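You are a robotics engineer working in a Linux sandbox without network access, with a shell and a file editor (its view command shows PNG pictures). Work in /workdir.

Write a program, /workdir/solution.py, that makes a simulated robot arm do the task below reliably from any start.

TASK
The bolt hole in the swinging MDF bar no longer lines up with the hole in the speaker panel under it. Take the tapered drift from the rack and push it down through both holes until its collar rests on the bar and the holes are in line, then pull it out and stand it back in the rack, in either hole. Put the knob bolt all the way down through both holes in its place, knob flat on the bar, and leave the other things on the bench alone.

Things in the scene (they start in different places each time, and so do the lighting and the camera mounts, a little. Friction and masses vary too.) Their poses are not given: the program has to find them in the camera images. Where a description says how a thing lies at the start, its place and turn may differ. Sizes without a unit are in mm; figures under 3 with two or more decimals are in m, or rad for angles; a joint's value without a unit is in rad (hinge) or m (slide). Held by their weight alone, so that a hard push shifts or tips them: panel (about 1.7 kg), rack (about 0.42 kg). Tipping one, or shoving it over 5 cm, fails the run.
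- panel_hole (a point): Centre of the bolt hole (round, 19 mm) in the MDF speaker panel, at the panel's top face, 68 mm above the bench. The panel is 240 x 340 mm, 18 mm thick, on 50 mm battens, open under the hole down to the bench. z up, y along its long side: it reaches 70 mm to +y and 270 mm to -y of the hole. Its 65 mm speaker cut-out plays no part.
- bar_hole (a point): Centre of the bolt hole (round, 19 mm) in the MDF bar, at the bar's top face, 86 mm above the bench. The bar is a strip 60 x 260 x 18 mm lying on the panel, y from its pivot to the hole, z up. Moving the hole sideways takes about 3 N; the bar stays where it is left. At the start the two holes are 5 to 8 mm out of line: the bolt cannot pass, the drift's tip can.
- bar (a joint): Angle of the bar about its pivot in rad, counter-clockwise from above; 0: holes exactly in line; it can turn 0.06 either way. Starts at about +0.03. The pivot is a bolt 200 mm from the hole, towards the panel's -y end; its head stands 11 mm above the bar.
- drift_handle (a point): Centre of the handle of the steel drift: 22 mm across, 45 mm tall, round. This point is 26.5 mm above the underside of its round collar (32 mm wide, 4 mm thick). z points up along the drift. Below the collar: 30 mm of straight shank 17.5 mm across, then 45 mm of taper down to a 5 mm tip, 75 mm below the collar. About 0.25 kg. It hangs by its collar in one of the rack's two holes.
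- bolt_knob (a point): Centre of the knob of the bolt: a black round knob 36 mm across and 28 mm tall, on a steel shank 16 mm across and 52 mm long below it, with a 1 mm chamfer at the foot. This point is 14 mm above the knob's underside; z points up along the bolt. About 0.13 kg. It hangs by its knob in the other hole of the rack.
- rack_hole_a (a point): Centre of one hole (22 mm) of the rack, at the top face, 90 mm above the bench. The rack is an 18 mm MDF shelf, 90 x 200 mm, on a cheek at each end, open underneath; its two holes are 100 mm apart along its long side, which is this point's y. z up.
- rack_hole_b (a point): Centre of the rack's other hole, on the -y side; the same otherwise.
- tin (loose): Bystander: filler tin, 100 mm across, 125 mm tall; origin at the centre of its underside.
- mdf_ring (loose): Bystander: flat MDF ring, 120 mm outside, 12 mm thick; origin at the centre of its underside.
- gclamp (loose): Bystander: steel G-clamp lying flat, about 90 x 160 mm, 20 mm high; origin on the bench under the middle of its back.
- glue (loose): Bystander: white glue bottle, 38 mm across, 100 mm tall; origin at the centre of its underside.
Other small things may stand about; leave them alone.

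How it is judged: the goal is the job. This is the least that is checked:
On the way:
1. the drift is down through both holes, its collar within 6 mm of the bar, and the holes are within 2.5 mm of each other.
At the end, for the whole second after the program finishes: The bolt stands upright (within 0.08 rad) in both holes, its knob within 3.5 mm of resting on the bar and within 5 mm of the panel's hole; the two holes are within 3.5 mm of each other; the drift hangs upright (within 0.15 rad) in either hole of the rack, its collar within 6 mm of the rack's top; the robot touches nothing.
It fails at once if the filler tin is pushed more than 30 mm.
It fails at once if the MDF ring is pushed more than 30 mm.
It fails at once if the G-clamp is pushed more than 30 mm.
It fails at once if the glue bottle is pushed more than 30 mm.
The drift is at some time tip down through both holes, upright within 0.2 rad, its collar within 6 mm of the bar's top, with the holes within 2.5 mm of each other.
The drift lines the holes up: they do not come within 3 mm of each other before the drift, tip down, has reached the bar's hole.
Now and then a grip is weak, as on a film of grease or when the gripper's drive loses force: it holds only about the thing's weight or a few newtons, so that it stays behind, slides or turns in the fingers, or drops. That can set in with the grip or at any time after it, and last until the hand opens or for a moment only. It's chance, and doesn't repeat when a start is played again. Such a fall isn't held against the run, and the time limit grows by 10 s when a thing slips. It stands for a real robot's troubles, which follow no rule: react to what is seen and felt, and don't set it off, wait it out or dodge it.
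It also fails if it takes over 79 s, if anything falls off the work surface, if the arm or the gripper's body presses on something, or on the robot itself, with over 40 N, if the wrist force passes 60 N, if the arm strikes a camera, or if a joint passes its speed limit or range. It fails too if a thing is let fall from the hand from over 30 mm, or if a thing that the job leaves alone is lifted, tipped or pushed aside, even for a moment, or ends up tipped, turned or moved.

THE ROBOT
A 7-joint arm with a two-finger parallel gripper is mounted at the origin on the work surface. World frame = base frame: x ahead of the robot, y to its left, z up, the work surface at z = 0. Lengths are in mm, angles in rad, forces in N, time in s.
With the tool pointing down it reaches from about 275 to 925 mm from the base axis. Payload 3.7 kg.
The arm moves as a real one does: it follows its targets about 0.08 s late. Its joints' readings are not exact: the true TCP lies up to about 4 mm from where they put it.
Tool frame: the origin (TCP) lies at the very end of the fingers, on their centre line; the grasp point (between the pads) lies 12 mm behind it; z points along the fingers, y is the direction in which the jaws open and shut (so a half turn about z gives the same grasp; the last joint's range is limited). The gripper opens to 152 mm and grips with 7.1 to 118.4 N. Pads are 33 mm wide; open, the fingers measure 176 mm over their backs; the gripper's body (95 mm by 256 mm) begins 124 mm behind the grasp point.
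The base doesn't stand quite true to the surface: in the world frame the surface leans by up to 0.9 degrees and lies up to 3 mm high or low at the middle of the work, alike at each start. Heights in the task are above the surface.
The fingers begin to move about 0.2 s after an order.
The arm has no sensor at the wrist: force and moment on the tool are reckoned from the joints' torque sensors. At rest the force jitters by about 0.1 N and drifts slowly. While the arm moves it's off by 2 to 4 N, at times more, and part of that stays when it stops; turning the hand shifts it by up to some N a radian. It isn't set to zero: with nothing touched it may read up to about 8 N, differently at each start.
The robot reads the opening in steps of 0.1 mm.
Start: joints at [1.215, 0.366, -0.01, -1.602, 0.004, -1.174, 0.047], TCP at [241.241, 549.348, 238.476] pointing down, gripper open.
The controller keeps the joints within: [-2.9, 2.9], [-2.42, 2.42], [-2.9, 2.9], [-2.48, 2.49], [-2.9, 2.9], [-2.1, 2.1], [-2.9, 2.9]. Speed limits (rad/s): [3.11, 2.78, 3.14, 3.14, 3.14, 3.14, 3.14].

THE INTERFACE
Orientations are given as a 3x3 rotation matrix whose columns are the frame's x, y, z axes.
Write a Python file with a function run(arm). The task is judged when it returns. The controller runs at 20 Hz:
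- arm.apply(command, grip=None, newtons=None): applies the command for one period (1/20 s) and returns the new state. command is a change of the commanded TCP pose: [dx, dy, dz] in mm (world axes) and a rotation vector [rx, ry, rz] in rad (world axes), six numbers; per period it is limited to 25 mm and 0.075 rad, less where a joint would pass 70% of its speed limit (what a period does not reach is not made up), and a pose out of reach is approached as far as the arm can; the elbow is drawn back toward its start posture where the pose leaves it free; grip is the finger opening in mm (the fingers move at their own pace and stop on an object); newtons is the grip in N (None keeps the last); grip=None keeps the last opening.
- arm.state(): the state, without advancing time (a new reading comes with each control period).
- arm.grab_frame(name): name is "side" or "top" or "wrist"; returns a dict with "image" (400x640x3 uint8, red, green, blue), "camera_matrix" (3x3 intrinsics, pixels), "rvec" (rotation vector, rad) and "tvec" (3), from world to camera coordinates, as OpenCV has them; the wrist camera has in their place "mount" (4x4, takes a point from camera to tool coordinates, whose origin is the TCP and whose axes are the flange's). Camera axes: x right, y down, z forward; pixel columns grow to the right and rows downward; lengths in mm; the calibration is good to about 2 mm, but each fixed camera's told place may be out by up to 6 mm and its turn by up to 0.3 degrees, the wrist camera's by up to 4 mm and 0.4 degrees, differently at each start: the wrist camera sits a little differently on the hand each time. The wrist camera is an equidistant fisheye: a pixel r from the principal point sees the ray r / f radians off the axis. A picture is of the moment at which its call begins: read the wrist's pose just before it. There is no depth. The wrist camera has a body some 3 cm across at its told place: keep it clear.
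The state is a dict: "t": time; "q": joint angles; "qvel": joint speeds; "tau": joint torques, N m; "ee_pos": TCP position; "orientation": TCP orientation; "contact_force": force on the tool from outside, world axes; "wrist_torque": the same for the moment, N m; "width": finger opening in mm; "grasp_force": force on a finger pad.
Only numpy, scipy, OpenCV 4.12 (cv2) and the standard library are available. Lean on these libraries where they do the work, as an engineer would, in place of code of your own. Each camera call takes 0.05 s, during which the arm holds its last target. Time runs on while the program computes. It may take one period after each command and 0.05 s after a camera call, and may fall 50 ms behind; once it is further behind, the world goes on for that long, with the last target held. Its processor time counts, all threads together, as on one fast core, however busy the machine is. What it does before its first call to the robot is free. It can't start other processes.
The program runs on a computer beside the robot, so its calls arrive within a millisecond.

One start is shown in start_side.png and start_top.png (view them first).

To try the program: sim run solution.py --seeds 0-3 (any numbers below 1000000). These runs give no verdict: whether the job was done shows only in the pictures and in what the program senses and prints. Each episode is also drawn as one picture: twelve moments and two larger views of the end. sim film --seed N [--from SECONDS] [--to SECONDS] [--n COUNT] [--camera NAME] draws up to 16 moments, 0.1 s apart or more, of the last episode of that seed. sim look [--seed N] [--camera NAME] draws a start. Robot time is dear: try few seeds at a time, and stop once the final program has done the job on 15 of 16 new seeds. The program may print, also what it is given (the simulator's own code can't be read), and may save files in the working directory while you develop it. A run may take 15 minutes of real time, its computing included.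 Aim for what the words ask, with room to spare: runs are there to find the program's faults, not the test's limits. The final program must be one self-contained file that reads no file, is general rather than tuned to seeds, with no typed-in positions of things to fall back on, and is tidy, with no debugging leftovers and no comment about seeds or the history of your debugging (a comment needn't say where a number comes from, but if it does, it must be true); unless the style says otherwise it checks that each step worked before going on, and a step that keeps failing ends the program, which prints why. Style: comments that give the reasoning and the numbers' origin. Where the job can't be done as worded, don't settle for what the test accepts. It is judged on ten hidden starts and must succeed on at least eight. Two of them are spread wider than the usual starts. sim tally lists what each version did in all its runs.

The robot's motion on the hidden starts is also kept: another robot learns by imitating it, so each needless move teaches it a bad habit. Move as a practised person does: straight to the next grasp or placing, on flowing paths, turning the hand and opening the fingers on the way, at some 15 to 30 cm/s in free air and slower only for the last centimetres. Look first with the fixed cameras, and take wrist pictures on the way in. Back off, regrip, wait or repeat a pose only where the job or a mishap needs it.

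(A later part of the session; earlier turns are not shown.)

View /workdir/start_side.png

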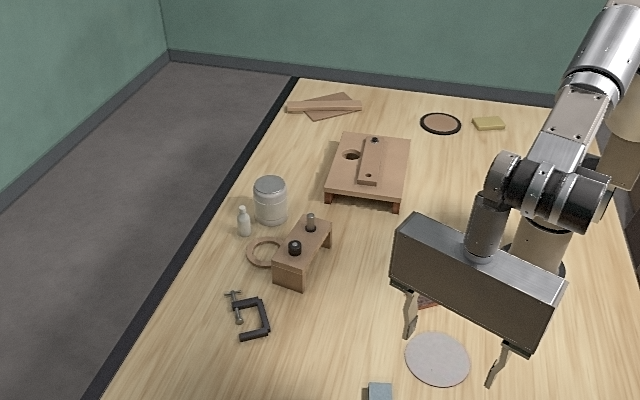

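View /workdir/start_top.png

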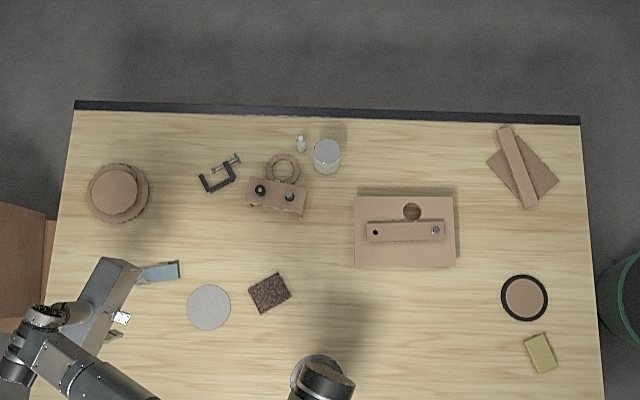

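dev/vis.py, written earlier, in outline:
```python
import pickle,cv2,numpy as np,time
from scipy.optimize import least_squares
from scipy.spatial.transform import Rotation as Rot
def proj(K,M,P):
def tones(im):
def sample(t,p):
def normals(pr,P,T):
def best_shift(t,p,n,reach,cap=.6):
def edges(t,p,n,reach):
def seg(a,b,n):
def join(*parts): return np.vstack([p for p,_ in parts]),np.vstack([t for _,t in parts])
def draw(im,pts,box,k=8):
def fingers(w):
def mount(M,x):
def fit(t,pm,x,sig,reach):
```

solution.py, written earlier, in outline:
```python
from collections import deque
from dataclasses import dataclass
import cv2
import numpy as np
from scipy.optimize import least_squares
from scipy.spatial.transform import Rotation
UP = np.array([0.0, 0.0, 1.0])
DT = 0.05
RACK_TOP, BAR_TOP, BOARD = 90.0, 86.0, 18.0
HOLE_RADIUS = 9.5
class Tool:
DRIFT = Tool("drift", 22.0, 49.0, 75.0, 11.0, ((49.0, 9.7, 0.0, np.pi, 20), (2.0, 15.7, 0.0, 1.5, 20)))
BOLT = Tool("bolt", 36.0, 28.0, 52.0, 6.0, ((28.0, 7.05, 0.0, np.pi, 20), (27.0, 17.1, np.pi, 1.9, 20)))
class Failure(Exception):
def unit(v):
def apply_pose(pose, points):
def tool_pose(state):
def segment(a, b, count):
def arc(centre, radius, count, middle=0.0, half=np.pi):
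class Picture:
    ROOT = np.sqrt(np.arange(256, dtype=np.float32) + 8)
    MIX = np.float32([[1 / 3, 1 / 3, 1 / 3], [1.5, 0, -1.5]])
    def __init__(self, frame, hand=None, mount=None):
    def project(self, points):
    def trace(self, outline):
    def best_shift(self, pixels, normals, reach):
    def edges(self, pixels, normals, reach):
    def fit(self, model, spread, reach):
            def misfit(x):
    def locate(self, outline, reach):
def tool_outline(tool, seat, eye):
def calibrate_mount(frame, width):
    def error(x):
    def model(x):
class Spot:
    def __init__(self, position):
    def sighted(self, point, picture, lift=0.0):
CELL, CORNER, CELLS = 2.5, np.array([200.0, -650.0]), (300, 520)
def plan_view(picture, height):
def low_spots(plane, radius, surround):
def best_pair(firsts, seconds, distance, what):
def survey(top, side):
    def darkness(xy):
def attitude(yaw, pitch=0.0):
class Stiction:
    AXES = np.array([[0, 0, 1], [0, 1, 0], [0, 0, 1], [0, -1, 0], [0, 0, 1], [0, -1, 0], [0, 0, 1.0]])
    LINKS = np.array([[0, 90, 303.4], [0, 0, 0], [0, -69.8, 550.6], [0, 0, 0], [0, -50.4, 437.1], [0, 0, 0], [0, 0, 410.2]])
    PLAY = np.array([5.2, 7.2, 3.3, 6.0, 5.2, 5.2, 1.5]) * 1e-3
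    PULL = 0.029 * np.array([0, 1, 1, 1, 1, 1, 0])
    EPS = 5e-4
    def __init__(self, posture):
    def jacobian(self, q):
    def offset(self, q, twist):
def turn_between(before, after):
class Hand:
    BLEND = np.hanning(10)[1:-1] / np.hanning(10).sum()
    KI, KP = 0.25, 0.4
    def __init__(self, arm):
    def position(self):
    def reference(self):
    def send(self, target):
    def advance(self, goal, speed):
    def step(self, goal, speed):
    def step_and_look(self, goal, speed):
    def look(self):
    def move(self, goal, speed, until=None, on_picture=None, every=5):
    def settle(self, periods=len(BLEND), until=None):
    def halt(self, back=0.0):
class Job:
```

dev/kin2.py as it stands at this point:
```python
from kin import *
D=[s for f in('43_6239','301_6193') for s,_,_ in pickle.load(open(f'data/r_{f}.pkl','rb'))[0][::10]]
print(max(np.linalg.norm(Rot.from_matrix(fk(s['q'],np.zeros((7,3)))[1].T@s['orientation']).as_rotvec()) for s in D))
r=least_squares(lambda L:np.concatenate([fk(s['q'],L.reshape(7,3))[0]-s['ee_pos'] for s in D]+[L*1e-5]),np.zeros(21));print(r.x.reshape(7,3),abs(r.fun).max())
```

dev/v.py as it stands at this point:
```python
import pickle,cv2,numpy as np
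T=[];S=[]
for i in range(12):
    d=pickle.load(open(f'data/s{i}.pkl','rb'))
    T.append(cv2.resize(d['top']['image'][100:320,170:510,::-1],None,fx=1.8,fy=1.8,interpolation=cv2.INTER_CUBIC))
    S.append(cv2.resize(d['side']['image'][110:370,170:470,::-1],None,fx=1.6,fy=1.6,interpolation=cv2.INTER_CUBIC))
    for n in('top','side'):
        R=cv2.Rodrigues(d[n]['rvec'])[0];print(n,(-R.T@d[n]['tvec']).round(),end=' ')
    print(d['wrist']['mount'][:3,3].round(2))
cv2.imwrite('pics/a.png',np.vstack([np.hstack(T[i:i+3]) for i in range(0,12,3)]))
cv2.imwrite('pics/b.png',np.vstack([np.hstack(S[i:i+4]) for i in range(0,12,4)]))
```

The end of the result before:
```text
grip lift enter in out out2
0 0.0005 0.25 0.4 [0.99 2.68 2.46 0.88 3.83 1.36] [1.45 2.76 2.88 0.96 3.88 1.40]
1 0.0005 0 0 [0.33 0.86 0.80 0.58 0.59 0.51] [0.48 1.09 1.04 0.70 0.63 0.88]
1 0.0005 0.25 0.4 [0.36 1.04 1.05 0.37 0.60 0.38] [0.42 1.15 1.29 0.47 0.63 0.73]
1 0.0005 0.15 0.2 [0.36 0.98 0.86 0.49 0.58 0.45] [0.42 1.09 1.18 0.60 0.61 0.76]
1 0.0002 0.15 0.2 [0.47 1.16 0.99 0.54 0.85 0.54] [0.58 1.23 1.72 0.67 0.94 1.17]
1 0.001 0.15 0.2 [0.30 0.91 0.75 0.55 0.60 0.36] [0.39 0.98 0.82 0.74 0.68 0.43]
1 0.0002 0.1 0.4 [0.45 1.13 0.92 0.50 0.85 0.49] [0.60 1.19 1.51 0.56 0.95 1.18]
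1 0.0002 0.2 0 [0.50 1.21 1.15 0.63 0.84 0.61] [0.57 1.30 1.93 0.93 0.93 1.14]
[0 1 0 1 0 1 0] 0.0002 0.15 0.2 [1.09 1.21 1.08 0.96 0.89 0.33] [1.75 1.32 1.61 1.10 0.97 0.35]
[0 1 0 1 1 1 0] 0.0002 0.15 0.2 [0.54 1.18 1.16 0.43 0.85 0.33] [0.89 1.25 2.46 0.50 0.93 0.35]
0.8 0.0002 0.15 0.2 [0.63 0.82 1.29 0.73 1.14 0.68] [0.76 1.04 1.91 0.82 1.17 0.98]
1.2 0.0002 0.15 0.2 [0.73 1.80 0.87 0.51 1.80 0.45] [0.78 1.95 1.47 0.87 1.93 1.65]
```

```bash
cd /workdir; cat > dev/p4.py <<'E'
import sys;sys.path.insert(0,'/workdir')
from solution import *
import pickle
from vis import draw
RIM={'drift':((47.5,11,np.pi,1.0,12),(49,9.7,0,.9,8),(0.5,16,0,.6,12),(4,11,0,.8,8)),
'bolt':((28,7.05,0,np.pi,16),(26.5,17.6,np.pi,.9,12),(28,16.5,0,.9,10),(1,17.8,0,.9,10),(-51,8,0,.7,5))}
rows=[]
for f in('43_6239','301_6193'):
    log,fr=pickle.load(open(f'data/r_{f}.pkl','rb'));W=[(s,f) for n,s,f in fr if n=='wrist'];M=calibrate_mount(W[0][1],152.4)
    for nm,w,z in(('drift',20.9,9.5),('bolt',34.9,6.8)):
        row=[]
        for s,f in [x for x in W if abs(x[0]['width']-w)<.3][::2][:6]:
            p=Picture(f,np.diag([1,-1,-1,1.]),M);seat=np.array([0,0,-z])
            parts=[arc(seat+h*UP,r,n,m,half) for h,r,m,half,n in RIM[nm]];o=np.vstack(parts)
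            sh,q=p.locate(o,4);px,n=p.trace(o+np.r_[sh,0,0,0]);e,wt=p.edges(px,n,1.75);r=((e-px)*n).sum(1)
            k=np.cumsum([0]+[len(a) for a in parts])
            print(nm,'%.2f'%s['t'],sh[:2],round(q,2),[f"{np.average(r[a:b],weights=wt[a:b]+1e-6):.2f}/{wt[a:b].mean():.1f}" for a,b in zip(k,k[1:])])
            row.append(draw(np.clip(f['image']*1.5,0,255).astype('u1'),[((0,255,0),px),((0,0,255),e[wt>.2])],(270,205,335,290),5))
        rows.append(np.hstack(row))
    for s,f in W:
        if 5.5<s['t']<6.2 or 17<s['t']<18:
            p=Picture(f,tool_pose(s),M)
            c0,ac=((np.array([546,-184,84.5]),np.array([.95,-.3,0])) if W[9][0]['ee_pos'][0]<560 else (np.array([594.5,-65.6,84]),np.array([.95,.32,0])))
            c0=c0+6*ac*(s['t']>10)
            c=c0+p.locate(arc(c0,9.4,32),5)[0];ds=np.arange(-2,11,.5)
            a=arc(c-18*UP,9.5,9,np.arctan2(-ac[1],-ac[0]),.6)[:,:3]
            v=cv2.remap(p.tones,p.project(a+ds[:,None,None]*ac).astype('f4'),None,cv2.INTER_CUBIC)[...,0].mean(1)
            g=v[2:]-v[:-2];print('ledge',(c-s['ee_pos']).round(),ds[1+g.argmin()],(g*10).round().astype(int))
cv2.imwrite('pics/a.png',np.vstack(rows))
E
python3 dev/p4.py
```

View /workdir/pics/a.png

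```text
mount [-3.03  0.06 -2.04 -0.01] 0.703060277251133
drift 3.30 [-0.4 -0.3] 0.46 ['1.09/0.3', '0.00/1.0', '0.06/1.0', '0.50/1.0']
drift 4.40 [-0.33 -0.11] 0.36 ['0.32/0.7', '-0.02/1.0', '1.13/1.0', '0.27/1.0']
drift 5.00 [-0.12 -0.41] 0.37 ['0.17/1.0', '-0.67/1.0', '1.31/0.9', '0.42/1.0']
drift 5.60 [-0.07 -0.04] 0.32 ['0.34/1.0', '-0.56/0.9', '1.42/0.9', '0.46/1.0']
drift 6.00 [-0.13 -0.07] 0.3 ['0.45/1.0', '-0.61/0.9', '1.41/1.0', '0.45/1.0']
drift 9.10 [ 0.1  -0.43] 0.34 ['0.20/0.9', '-0.25/0.8', '1.62/0.4', '0.68/1.0']
bolt 14.75 [-0.16 -0.08] 0.49 ['0.02/1.0', '0.24/1.0', '-0.35/0.9', '0.47/0.7', '-0.36/0.4']
bolt 15.90 [-0.21 -0.04] 0.46 ['0.02/1.0', '0.55/1.0', '-0.48/0.7', '0.88/0.9', '-0.07/1.0']
bolt 16.50 [-0.13 -0.19] 0.36 ['-0.03/1.0', '0.51/0.9', '-0.99/0.6', '0.56/0.8', '0.93/0.8']
bolt 17.10 [-0.16 -0.1 ] 0.36 ['-0.10/1.0', '0.70/1.0', '-1.43/0.4', '1.04/1.0', '0.96/0.8']
bolt 17.70 [-0.16 -0.08] 0.32 ['-0.14/1.0', '0.72/1.0', '-1.35/0.5', '0.98/1.0', '0.97/0.9']
ledge [  -1.  -75. -138.] -1.5 [-6 -5 -4 -3 -2 -2 -1 -1 -1  0  0  0  0  0  1  1  3  4  4  4  2 -1 -3 -6]
ledge [  -1.  -24. -137.] 10.0 [-2 -1  0  0  0  0  0  0  0  0 -1 -1 -1 -1 -1  0  2  3  5  5  4  3 -1 -4]
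ledge [   0.    2. -128.] 1.0 [-4 -4 -5 -5 -5 -5 -5 -4 -3 -3 -2  0  1  3  5  7  9  9  9  7  5  3  0 -3]
ledge [   7. -178. -128.] 2.5 [-3 -3 -3 -3 -3 -3 -3 -3 -4 -3 -4 -3 -3 -3 -2 -2 -2 -1 -1 -1  0  1  1  1]
ledge [   6. -101. -126.] 2.0 [-5 -5 -4 -5 -5 -6 -6 -7 -7 -6 -5 -4 -3 -2 -2 -1  0  0 -1 -1  0  1  1  2]
ledge [   1.  -25. -123.] 2.5 [  0   2   2   1  -2  -5  -8 -11 -11 -11  -8  -6  -3  -1   0   0   0   0   0   0  -1  -1   0   0]
ledge [   2.    0. -113.] 3.0 [ -1   2   3   2   1  -2  -6  -9 -11 -12 -12 -10  -6  -3  -1   0   0   0   0   0   1   0   0   1]
mount [-2.56 -3.27 -1.56 -0.  ] 0.8991012443932676
drift 3.25 [-0.25 -0.57] 0.43 ['1.16/0.7', '0.24/1.0', '0.06/1.0', '1.02/0.6']
drift 4.35 [-0.84 -0.14] 0.42 ['1.12/1.0', '-0.29/0.9', '0.26/1.0', '0.34/1.0']
drift 4.95 [ 0.13 -0.14] 0.29 ['0.22/1.0', '-0.16/0.8', '1.50/0.9', '1.20/0.5']
drift 5.55 [ 0.21 -0.18] 0.25 ['0.27/1.0', '-0.20/0.8', '1.66/0.9', '1.30/0.9']
drift 6.00 [ 0.17 -0.25] 0.24 ['0.27/1.0', '-0.72/0.8', '1.53/0.8', '1.26/0.9']
drift 9.05 [-0.99  0.35] 0.31 ['1.27/0.7', '-1.29/0.6', '0.37/1.0', '-0.05/1.0']
bolt 14.80 [0.14 0.35] 0.3 ['-0.00/1.0', '0.77/1.0', '0.06/0.6', '0.13/0.3', '0.09/0.2']
bolt 15.95 [-0.06  0.41] 0.29 ['0.00/1.0', '1.28/1.0', '-1.27/0.5', '0.71/0.8', '-0.81/0.8']
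bolt 16.55 [-0.12  0.25] 0.38 ['0.07/1.0', '1.28/1.0', '-1.47/0.4', '0.83/1.0', '0.13/1.0']
bolt 17.05 [-0.05  0.28] 0.33 ['-0.02/1.0', '1.15/1.0', '-1.26/0.4', '0.99/0.9', '0.08/0.7']
bolt 17.45 [0.02 0.3 ] 0.3 ['-0.02/1.0', '1.10/1.0', '-1.26/0.4', '1.07/0.9', '-0.48/0.7']
ledge [  -2.  -83. -137.] 2.0 [ 0  0  0  0  0  0 -1 -1 -1 -1 -1 -1  0  0  1  2  2  2  3  3  2  2  1  1]
ledge [   0.  -21. -137.] 10.0 [ 0  0  0 -1 -1 -1 -1  0  0  0  0  1  2  3  4  5  5  5  4  3  1 -2 -5 -7]
ledge [  -5.   -1. -129.] 10.0 [-2 -2 -2 -3 -4 -4 -5 -5 -4 -3 -2  0  1  3  5  5  5  5  4  3  1 -1 -3 -5]
ledge [  -2.  -13. -122.] 4.0 [ 3  4  4  3  2  1 -1 -3 -5 -7 -9 -9 -8 -7 -4 -2 -1  0  0  0  0  0  0  1]
ledge [  -1.    0. -112.] 3.5 [  0   0   1   0   0  -1  -2  -4  -7  -9 -10 -10  -9  -7  -4  -2  -1   0   0   0   0   0  -1   0]
ledge [  1.   0. -88.] 4.5 [ 2  3  2  2  1  1  0 -2 -4 -6 -7 -9 -9 -9 -7 -5 -3 -2 -1  0  0  0  0  1]
Traceback (most recent call last):
  File "/workdir/dev/p4.py", line 29, in <module>
    cv2.imwrite('pics/a.png',np.vstack(rows))
                             ~~~~~~~~~^^^^^^
ValueError: all the input array dimensions except for the concatenation axis must match exactly, but along dimension 1, the array at index 0 has size 1950 and the array at index 1 has size 1625
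```

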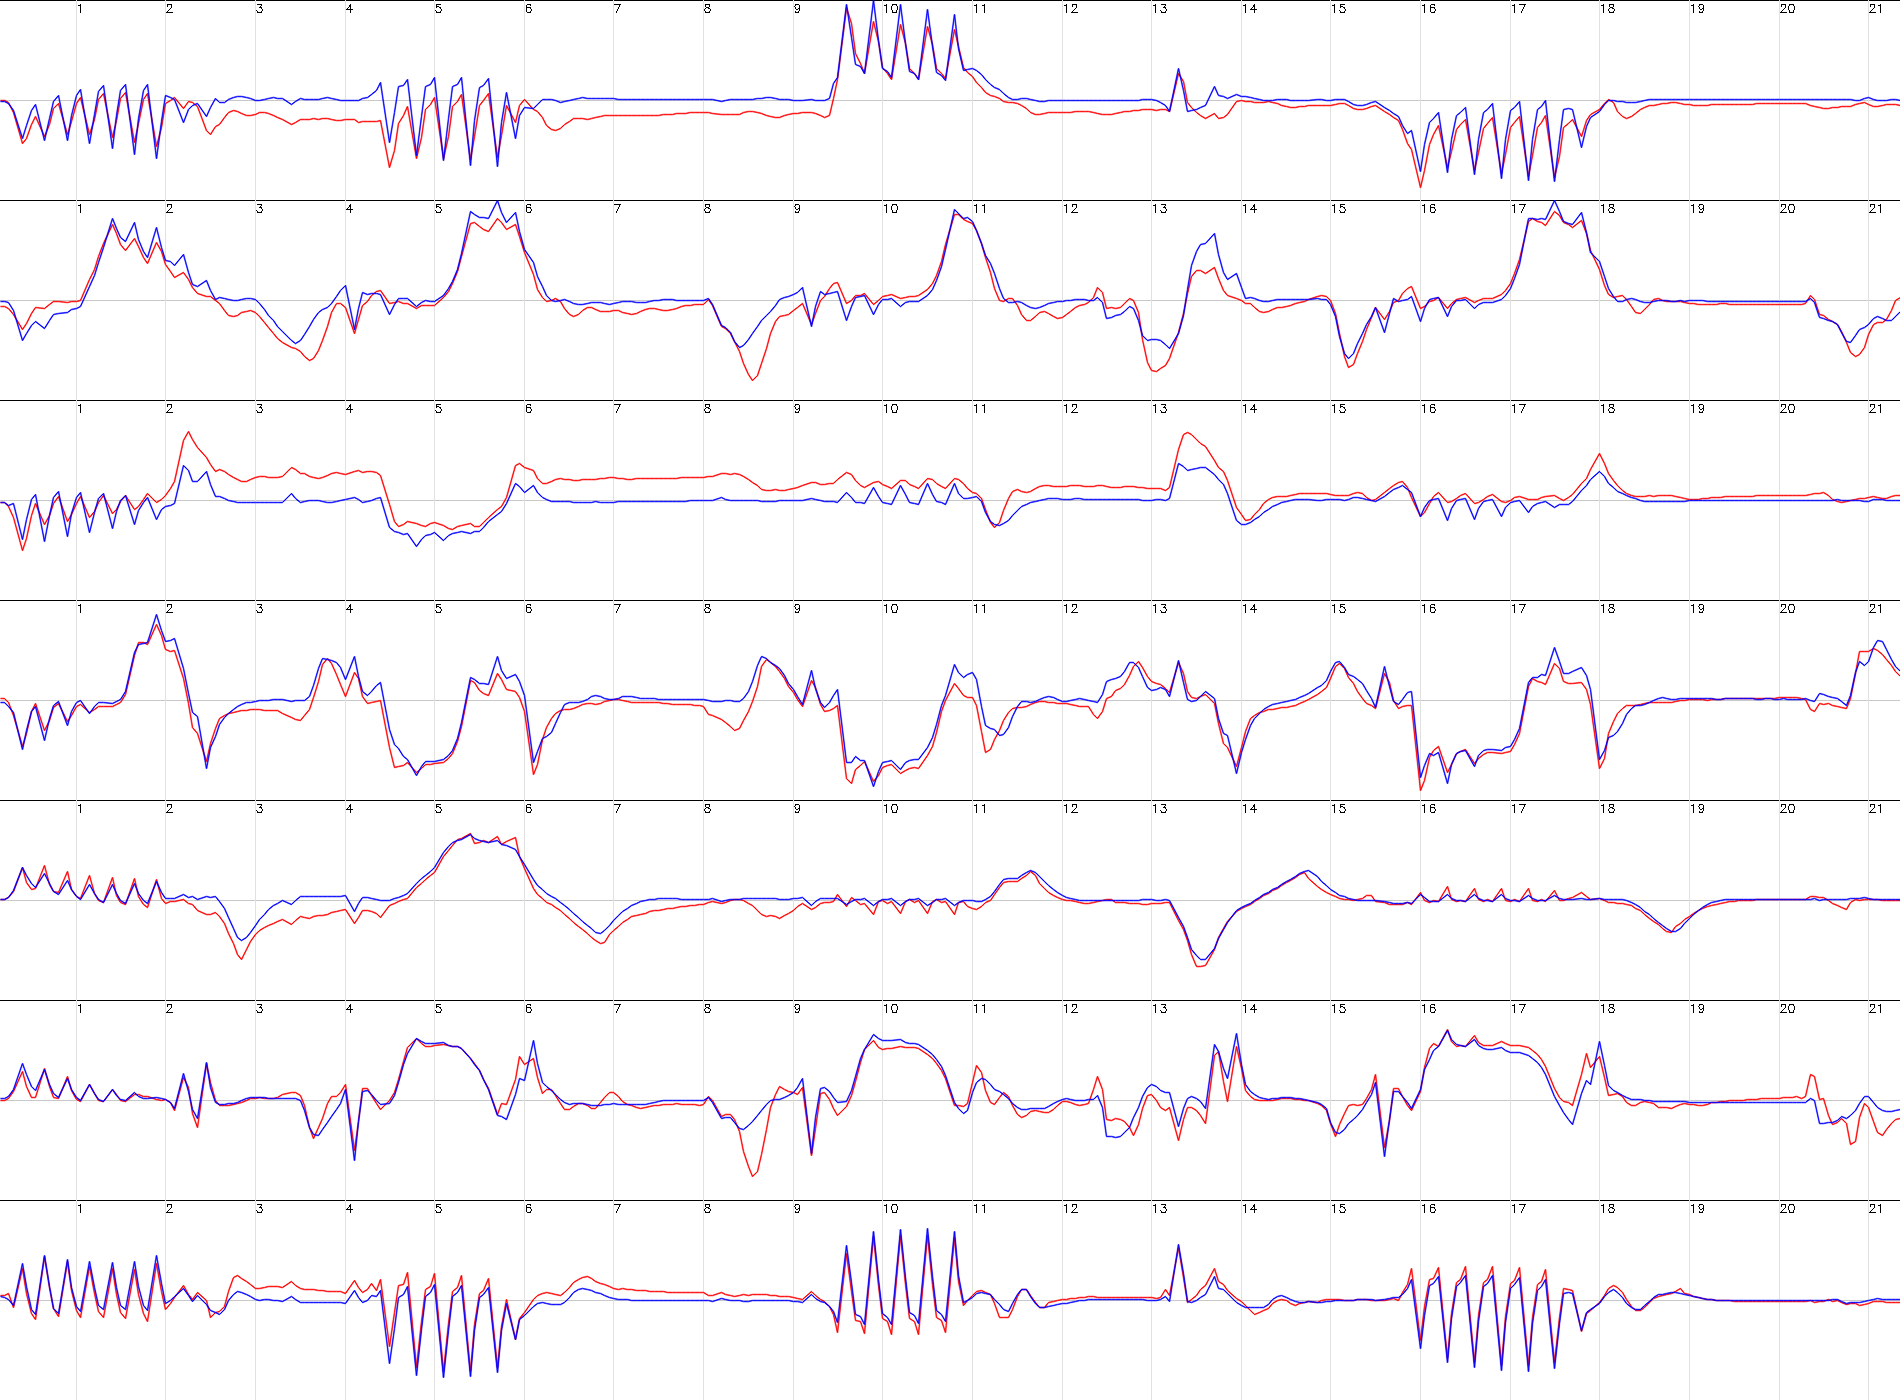

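```bash
cd /workdir; sed -i 's/\[::2\]\[:6\]/[::2][:5]/; s/(270,205,335,290),5)/(272,208,335,288),6)/' dev/p4.py; python3 dev/p4.py >/dev/null
```

View /workdir/pics/a.png

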